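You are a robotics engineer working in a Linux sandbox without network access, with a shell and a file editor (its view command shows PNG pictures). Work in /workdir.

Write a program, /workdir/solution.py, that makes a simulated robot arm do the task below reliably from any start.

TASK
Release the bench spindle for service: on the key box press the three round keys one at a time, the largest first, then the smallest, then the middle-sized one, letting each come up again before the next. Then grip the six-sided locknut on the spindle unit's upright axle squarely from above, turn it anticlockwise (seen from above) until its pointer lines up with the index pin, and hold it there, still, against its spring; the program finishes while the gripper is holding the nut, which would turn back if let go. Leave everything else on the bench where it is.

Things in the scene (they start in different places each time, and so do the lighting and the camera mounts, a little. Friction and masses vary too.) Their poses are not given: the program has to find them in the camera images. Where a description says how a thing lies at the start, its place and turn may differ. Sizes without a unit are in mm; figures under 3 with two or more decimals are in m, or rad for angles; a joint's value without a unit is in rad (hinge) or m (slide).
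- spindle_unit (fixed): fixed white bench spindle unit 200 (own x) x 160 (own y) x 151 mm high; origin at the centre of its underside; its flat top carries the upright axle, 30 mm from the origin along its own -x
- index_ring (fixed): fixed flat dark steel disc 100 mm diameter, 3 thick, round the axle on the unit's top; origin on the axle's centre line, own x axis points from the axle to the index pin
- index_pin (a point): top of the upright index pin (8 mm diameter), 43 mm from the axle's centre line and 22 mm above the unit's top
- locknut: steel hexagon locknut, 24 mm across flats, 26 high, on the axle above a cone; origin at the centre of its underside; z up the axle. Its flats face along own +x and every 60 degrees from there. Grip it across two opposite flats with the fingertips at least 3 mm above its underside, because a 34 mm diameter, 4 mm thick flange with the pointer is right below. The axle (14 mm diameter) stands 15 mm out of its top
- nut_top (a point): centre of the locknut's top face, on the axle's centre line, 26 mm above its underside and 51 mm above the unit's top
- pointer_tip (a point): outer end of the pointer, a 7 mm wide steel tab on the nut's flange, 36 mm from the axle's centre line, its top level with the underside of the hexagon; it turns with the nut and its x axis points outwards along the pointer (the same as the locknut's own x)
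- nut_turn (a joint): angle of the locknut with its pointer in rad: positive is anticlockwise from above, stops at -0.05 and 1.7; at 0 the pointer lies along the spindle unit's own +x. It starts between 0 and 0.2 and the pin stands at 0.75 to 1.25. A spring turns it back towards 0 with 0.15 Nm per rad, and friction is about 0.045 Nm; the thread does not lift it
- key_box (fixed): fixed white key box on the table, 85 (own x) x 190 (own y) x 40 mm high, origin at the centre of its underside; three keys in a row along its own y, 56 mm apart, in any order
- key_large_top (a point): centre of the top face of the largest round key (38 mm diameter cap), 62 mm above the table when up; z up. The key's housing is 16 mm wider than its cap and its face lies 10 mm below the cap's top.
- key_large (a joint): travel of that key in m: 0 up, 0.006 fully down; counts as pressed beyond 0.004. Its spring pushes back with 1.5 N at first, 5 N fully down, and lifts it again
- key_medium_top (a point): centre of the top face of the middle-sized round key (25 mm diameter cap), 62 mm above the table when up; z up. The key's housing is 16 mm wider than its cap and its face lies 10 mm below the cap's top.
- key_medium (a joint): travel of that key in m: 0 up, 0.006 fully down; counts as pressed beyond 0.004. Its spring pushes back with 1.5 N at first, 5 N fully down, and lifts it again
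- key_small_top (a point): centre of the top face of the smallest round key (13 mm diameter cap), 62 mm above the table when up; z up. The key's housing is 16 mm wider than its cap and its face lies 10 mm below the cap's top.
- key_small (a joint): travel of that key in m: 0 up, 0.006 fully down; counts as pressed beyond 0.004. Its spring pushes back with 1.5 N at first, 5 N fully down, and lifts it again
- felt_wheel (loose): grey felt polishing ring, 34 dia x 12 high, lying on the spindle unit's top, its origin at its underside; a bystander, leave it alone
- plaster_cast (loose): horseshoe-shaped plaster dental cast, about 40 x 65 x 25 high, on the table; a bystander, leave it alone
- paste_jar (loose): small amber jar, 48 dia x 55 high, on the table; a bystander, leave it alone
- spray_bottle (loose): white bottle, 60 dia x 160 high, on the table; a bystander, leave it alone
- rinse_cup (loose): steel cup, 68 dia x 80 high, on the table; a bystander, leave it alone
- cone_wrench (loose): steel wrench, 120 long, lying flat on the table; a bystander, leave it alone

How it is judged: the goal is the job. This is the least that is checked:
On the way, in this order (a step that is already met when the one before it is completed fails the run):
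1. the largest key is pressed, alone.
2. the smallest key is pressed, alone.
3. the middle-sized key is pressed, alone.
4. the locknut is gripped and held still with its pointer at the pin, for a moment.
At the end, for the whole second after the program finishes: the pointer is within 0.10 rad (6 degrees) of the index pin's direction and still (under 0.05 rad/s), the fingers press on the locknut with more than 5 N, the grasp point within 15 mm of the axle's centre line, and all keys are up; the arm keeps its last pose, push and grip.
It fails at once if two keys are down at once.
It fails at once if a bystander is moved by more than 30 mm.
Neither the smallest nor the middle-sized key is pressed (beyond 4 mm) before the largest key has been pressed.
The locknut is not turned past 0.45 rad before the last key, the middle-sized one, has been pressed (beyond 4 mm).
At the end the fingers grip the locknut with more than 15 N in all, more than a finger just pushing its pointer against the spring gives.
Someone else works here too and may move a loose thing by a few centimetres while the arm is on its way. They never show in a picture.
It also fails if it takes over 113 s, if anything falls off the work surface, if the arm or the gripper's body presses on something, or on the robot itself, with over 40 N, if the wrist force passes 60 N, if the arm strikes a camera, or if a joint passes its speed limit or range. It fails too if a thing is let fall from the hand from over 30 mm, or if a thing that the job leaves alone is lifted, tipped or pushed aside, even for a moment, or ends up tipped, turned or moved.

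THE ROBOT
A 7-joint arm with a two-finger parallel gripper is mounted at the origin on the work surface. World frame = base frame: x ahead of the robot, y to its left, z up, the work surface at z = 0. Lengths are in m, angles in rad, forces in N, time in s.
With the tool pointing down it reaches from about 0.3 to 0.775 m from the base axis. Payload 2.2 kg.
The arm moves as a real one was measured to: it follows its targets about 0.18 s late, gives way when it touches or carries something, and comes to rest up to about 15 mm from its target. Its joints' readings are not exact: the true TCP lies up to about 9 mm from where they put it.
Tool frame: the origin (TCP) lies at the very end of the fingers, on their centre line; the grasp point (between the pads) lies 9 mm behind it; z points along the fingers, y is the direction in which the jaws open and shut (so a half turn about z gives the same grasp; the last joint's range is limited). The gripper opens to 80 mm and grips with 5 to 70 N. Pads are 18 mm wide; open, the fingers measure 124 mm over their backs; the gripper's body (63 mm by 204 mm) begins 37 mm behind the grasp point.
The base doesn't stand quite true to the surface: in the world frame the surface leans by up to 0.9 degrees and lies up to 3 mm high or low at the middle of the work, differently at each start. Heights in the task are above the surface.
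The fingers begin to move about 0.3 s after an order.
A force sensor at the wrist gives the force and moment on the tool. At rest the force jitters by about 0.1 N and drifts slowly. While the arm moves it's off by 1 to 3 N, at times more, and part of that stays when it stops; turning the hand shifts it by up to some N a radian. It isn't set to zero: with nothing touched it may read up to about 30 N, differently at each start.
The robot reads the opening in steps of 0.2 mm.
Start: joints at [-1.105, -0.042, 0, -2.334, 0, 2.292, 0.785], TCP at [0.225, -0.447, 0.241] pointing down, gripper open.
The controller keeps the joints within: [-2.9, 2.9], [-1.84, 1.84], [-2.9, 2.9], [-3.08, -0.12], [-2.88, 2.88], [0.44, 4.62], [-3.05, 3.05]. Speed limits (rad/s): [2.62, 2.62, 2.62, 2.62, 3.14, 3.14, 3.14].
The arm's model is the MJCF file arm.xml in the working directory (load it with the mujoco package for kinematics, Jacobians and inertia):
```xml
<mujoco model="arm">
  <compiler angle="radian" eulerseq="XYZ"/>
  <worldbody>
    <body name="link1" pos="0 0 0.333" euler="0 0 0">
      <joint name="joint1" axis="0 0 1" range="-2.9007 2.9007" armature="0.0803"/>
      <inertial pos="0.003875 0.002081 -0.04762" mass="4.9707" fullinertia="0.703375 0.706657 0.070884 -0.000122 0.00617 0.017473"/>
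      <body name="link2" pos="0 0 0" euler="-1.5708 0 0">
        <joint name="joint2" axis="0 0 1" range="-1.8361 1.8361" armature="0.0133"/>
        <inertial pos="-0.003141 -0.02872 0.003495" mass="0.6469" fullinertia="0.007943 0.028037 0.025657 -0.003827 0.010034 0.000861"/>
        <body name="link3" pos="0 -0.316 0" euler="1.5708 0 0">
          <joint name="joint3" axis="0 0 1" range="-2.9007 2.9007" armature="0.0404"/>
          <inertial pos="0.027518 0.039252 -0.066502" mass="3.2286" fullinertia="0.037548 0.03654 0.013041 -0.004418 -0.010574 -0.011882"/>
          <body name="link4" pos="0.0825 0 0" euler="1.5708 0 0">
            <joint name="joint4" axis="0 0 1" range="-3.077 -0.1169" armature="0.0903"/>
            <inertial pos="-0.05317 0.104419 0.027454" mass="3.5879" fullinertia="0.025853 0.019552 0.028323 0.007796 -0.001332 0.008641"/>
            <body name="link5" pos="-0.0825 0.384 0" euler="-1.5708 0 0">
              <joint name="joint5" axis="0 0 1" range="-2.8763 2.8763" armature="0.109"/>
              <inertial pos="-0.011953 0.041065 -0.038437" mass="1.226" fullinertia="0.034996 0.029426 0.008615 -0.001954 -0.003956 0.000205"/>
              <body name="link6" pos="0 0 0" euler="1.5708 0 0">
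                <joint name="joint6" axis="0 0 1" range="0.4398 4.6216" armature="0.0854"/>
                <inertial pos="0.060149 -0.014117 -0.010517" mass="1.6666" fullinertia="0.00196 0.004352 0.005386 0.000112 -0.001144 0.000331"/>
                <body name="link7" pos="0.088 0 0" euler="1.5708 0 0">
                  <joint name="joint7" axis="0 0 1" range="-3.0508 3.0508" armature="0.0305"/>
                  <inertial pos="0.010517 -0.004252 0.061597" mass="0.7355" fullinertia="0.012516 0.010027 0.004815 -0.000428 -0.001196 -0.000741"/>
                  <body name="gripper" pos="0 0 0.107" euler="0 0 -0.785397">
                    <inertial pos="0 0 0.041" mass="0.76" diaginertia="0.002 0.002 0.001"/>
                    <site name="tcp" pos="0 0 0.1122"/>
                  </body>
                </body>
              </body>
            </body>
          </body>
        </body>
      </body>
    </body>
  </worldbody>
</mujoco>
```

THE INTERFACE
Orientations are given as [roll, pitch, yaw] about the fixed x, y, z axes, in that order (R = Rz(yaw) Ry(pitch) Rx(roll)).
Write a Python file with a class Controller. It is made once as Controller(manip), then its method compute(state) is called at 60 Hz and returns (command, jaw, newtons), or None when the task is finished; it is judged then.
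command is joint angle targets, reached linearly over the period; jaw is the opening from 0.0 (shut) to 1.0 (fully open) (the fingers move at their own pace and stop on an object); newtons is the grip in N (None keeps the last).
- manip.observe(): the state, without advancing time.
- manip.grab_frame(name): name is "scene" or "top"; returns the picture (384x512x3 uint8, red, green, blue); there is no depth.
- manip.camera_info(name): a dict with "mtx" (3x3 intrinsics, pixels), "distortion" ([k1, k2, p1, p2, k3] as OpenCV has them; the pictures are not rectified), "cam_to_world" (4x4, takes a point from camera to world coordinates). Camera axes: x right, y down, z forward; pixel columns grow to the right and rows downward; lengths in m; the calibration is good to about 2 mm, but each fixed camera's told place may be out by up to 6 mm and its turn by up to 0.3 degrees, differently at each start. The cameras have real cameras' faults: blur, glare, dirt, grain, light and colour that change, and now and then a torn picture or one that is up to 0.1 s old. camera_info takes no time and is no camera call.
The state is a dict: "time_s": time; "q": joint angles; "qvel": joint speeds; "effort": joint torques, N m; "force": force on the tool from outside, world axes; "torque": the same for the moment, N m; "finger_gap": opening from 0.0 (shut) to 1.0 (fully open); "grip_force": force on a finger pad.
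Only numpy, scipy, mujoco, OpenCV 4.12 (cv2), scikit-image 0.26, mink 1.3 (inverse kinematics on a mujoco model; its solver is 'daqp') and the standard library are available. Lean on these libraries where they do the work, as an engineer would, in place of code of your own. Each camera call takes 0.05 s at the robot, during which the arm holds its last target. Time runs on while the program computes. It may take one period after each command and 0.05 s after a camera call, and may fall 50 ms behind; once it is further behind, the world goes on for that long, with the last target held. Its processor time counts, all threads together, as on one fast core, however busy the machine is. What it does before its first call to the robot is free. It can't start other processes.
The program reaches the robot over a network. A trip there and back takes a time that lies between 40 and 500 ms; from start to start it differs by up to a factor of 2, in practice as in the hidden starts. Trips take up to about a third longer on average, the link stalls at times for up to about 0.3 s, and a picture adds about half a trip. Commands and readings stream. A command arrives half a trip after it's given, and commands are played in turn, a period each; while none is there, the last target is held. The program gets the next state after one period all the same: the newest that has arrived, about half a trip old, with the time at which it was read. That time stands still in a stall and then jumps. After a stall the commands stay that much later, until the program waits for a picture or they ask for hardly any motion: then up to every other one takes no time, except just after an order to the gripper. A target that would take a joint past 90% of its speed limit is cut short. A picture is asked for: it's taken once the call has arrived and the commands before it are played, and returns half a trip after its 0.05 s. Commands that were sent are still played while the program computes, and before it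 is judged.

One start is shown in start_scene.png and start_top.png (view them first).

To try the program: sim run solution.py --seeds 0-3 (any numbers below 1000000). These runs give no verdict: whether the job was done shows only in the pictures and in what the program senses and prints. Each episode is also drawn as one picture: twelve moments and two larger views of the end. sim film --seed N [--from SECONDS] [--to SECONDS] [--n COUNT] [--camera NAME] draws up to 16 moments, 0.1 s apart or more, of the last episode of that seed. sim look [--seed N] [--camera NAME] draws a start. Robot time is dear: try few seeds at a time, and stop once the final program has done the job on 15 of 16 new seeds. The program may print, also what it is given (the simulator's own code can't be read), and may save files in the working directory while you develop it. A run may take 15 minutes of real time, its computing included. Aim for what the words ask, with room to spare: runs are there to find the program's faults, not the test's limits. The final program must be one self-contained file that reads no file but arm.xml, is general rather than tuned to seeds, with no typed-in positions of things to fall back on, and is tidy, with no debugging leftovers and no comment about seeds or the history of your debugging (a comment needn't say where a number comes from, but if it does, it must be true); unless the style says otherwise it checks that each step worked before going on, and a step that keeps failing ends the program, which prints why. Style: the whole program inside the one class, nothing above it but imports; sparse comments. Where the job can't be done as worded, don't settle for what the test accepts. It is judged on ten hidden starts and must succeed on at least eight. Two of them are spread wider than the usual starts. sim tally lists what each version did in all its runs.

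View /workdir/start_scene.png

View /workdir/start_top.png

```bash
cd /workdir; ls -la; sim --help; sim run --help; sim look --help; sim film --help; nproc
```

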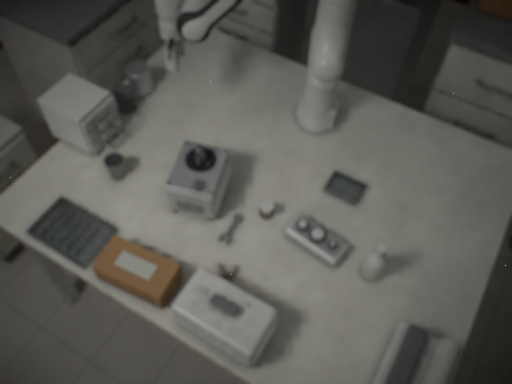

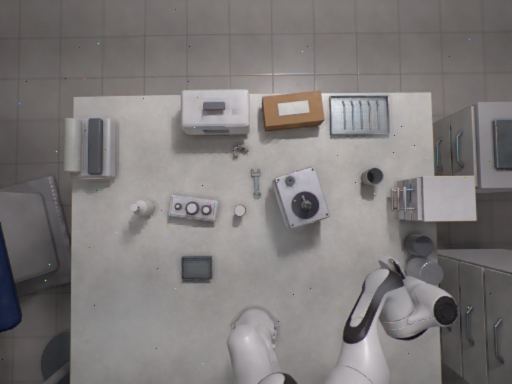

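```text
total 400
drwxr-xr-x  3 agent agent   4096 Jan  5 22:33 .
drwxr-xr-x 23 root  root    4096 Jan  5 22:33 ..
-rw-r--r--  1 agent agent   2542 Jan  1  1970 arm.xml
drwxr-xr-x  2 agent agent   4096 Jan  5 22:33 pics
-rw-r--r--  1 agent agent 183917 Jan  1  1970 start_scene.png
-rw-r--r--  1 agent agent 206267 Jan  1  1970 start_top.png
usage: sim [-h] {run,look,film,tally} ...

positional arguments:
  {run,look,film,tally}

options:
  -h, --help            show this help message and exit
usage: sim run [-h] [--seeds SEEDS] [--film] program

positional arguments:
  program

options:
  -h, --help     show this help message and exit
  --seeds SEEDS
  --film
usage: sim look [-h] [--seed SEED] [--camera CAMERA]

options:
  -h, --help       show this help message and exit
  --seed SEED
  --camera CAMERA
usage: sim film [-h] [--seed SEED] [--from START] [--to STOP] [--n N]
                [--camera CAMERA]

options:
  -h, --help       show this help message and exit
  --seed SEED
  --from START
  --to STOP
  --n N
  --camera CAMERA
4
```

```bash
cd /workdir; mkdir -p dev data; cat > dev/grab.py <<'E'
import numpy as np, pickle, time, glob
class Controller:
    def __init__(s, m):
        s.m=m
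    def compute(s, st):
        m=s.m
        d={'info':{n:m.camera_info(n) for n in('top','scene')},'top':[],'scene':[]}
        print(st)
        for i in range(8):
            for n in('top','scene'):
                d[n].append(m.grab_frame(n))
            print(m.observe()['time_s'],end=' ')
        print(d['info'])
        pickle.dump(d,open('data/g_%d.pkl'%(time.time()*1000),'wb'))
        return None
E
time sim run dev/grab.py --seeds 0-1; sim look --seed 2; sim look --seed 2 --camera top; ls -la . pics data
```

```text
seed 0: ran (10.97 s)
  peaks (forces smoothed over 0.04 s; joint_speed as a share of its limit): {'wrist_N': 0.06, 'joint_speed': 0.0}
  printed:
    {'time_s': 0.0, 'q': array([-1.10508268e+00, -4.27764765e-02,  1.05524255e-04, -2.33360384e+00,
           -2.97316400e-08,  2.29242806e+00,  7.85405345e-01]), 'qvel': array([-0.00089511, -0.00067863, -0.00059861,  0.00016679,  0.00044319,
            0.00127202,  0.00018214]), 'effort': array([ -0.10753317, -26.35748661,  -0.12802624,  20.61478748,
             0.4699451 ,   2.21979088,   0.13720804]), 'force': array([  6.07733119,  11.87403073, -19.90133797]), 'torque': array([ 0.35362723, -0.01135629,  0.09966745]), 'grip_force': 0.0, 'finger_gap': 0.9993167701863354}
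    1.025 2.2417 3.4417 4.65 5.8583 7.0667 8.275 9.4833 {'top': {'mtx': array([[314.928,   0.   , 248.756],
           [  0.   , 314.112, 193.3  ],
           [  0.   ,   0.   ,   1.   ]]), 'distortion': array([-0.05142,  0.05377, -0.00019,  0.00067, -0.01749]), 'cam_to_world': array([[-0.00735514, -0.99755802,  0.06945427,  0.45558162],
           [-0.99995391,  0.0077659 ,  0.005646  ,  0.00164032],
           [-0.00617159, -0.06940954, -0.99756916,  1.277585  ],
           [ 0.        ,  0.        ,  0.        ,  1.        ]])}, 'scene': {'mtx': array([[490.58133333,   0.        , 251.03066667],
           [  0.        , 490.464     , 193.836     ],
           [  0.        ,   0.        ,   1.        ]]), 'distortion': array([0., 0., 0., 0., 0.]), 'cam_to_world': array([[-0.52193011,  0.71185931, -0.4699418 ,  1.21618957],
           [ 0.85286233,  0.44497771, -0.27316788,  0.43188679],
           [ 0.01465652, -0.5433702 , -0.83936525,  1.38064705],
           [ 0.        ,  0.        ,  0.        ,  1.        ]])}}
seed 1: ran (9.06 s)
  peaks (forces smoothed over 0.04 s; joint_speed as a share of its limit): {'wrist_N': 0.07, 'joint_speed': 0.0}
  printed:
    {'time_s': 0.0, 'q': array([-1.10509927e+00, -4.27747666e-02,  1.00604284e-04, -2.33360886e+00,
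            9.30246388e-07,  2.29243588e+00,  7.85398560e-01]), 'qvel': array([-0.00072981, -0.00027039,  0.00086835,  0.00075269,  0.00058678,
            0.00140094,  0.00045248]), 'effort': array([  0.30315356, -26.40663296,   0.29566381,  20.5969732 ,
             0.47308593,   2.21782745,   0.13662696]), 'force': array([  1.82167142, -11.18196831,  -5.12810868]), 'torque': array([ 0.02552125, -0.00263573,  0.00164499]), 'grip_force': 0.0, 'finger_gap': 0.9993167701863354}
    0.8167 1.8 2.7583 3.7417 4.7083 5.675 6.65 7.6167 {'top': {'mtx': array([[314.928,   0.   , 248.756],
           [  0.   , 314.112, 193.3  ],
           [  0.   ,   0.   ,   1.   ]]), 'distortion': array([-0.05142,  0.05377, -0.00019,  0.00067, -0.01749]), 'cam_to_world': array([[-2.01633662e-02, -9.97535750e-01,  6.72001876e-02,
             4.53854382e-01],
           [-9.99795960e-01,  2.01994507e-02, -1.42527232e-04,
             2.39460493e-02],
           [-1.21523087e-03, -6.71893499e-02, -9.97739502e-01,
             1.29694208e+00],
           [ 0.00000000e+00,  0.00000000e+00,  0.00000000e+00,
             1.00000000e+00]])}, 'scene': {'mtx': array([[490.58133333,   0.        , 251.03066667],
           [  0.        , 490.464     , 193.836     ],
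           [  0.        ,   0.        ,   1.        ]]), 'distortion': array([0., 0., 0., 0., 0.]), 'cam_to_world': array([[-0.49322786,  0.71889937, -0.48980606,  1.23515392],
           [ 0.86982903,  0.41477795, -0.26712676,  0.42307954],
           [ 0.01112349, -0.55780189, -0.82989958,  1.32713628],
           [ 0.        ,  0.        ,  0.        ,  1.        ]])}}
2 run
picture: /workdir/pics/look_1.png
picture: /workdir/pics/look_2.png
.:
total 408
drwxr-xr-x  5 agent agent   4096 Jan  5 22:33 .
drwxr-xr-x 23 root  root    4096 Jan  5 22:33 ..
-rw-r--r--  1 agent agent   2542 Jan  1  1970 arm.xml
drwxr-xr-x  2 agent agent   4096 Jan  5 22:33 data
drwxr-xr-x  2 agent agent   4096 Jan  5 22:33 dev
drwxr-xr-x  2 agent agent   4096 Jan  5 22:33 pics
-rw-r--r--  1 agent agent 183917 Jan  1  1970 start_scene.png
-rw-r--r--  1 agent agent 206267 Jan  1  1970 start_top.png

data:
total 18448
drwxr-xr-x 2 agent agent    4096 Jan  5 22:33 .
drwxr-xr-x 5 agent agent    4096 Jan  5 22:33 ..
-rw-r--r-- 1 agent agent 9438863 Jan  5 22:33 g_1799188411518.pkl
-rw-r--r-- 1 agent agent 9438863 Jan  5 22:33 g_1799188411799.pkl

pics:
total 444
drwxr-xr-x 2 agent agent   4096 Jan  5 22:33 .
drwxr-xr-x 5 agent agent   4096 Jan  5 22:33 ..
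-rw-r--r-- 1 agent agent 164721 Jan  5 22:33 look_1.png
-rw-r--r-- 1 agent agent 278458 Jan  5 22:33 look_2.png

real	0m8.716s
user	0m0.024s
sys	0m0.000s
```

```bash
cd /workdir; cat > dev/v.py <<'E'
import pickle,glob,cv2,numpy as np
fs=sorted(glob.glob('data/g_*.pkl'))
rows=[]
for f in fs:
    d=pickle.load(open(f,'rb'))
    rows.append(np.hstack([np.mean(d[n],0) for n in('top','scene')]))
cv2.imwrite('pics/a.png',cv2.resize(np.vstack(rows)[...,::-1].astype(np.uint8),None,fx=1.5,fy=1.5,interpolation=cv2.INTER_CUBIC))
E
python3 dev/v.py
```

View /workdir/pics/a.png

View /workdir/pics/look_1.png

View /workdir/pics/look_2.png

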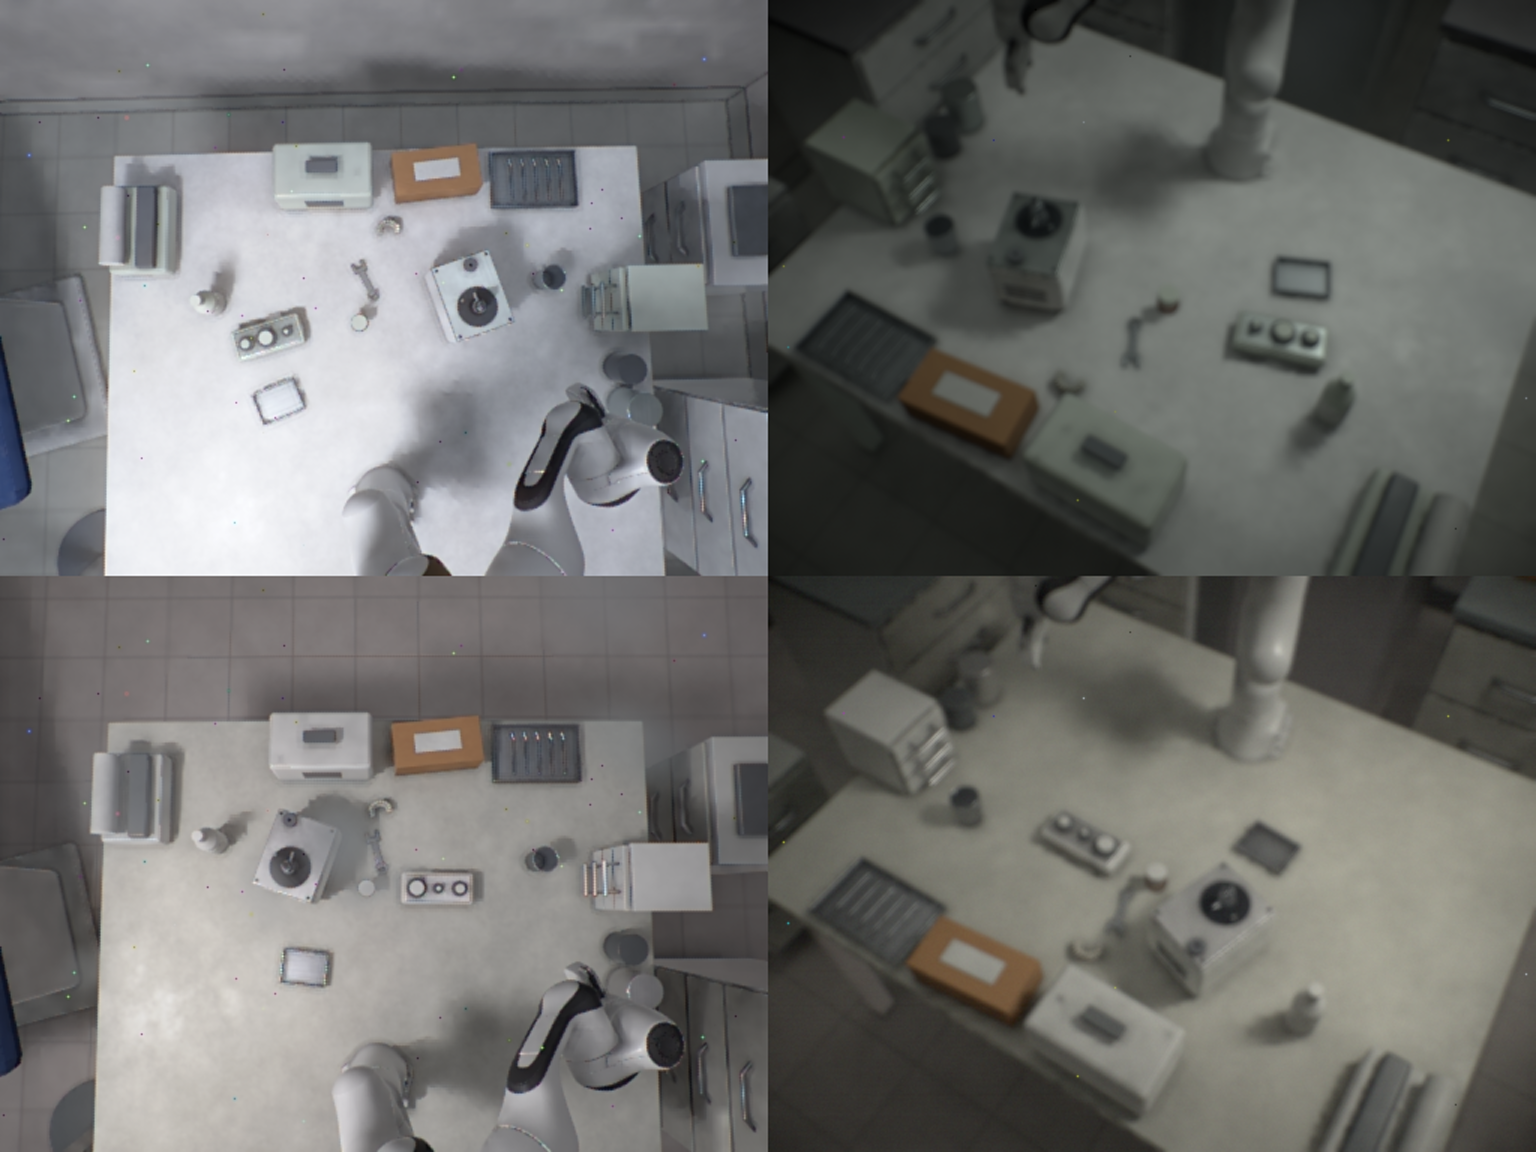

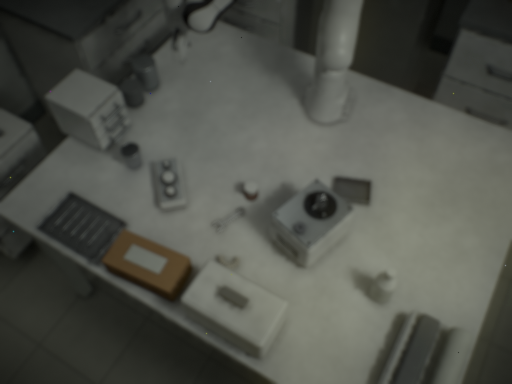

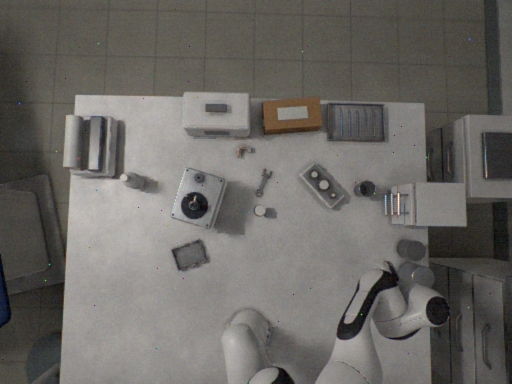

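```bash
cd /workdir; cat > dev/common.py <<'E'
import pickle,glob,cv2,numpy as np
def proj(info,P):
    T=np.linalg.inv(info['cam_to_world']); P=np.asarray(P,float)
    c=P@T[:3,:3].T+T[:3,3]; x=c[...,0]/c[...,2]; y=c[...,1]/c[...,2]
    k1,k2,p1,p2,k3=info['distortion']; r=x*x+y*y; f=1+r*(k1+r*(k2+r*k3))
    K=info['mtx']
    return np.stack([K[0,0]*(x*f+2*p1*x*y+p2*(r+2*x*x))+K[0,2],K[1,1]*(y*f+p1*(r+2*y*y)+2*p2*x*y)+K[1,2]],-1)
def ortho(img,info,c,z,half,res,interp=cv2.INTER_CUBIC):
    a=np.arange(half,-half,-res); X,Y=np.meshgrid(c[0]+a,c[1]+a,indexing='ij')
    uv=proj(info,np.stack([X,Y,X*0+z],-1)).astype(np.float32)
    return cv2.remap(img.astype(np.float32),uv[...,0],uv[...,1],interp)
E
cat > dev/v2.py <<'E'
from common import *
fs=sorted(glob.glob('data/g_*.pkl'))
rows=[]
for f,(r,k) in zip(fs,[((.49,-.245),(.41,.275)),((.53,.23),(.48,-.14))]):
    d=pickle.load(open(f,'rb')); row=[]
    for c,z,h in((r,.154,.1),(k,.062,.12)):
        for n in('top','scene'):
            o=ortho(np.mean(d[n],0),d['info'][n],c,z,h,h/200)[:400,:400]
            row.append(255*(np.clip(o/o.max(),0,1))**.8)
    rows.append(np.hstack(row))
    rows.append(np.hstack([ortho(d['top'][i],d['info']['top'],r,.154,.1,.1/200)[:400,:400] for i in range(4)]))
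cv2.imwrite('pics/a.png',np.vstack(rows)[...,::-1].clip(0,255).astype(np.uint8))
E
python3 dev/v2.py
```

View /workdir/pics/a.png

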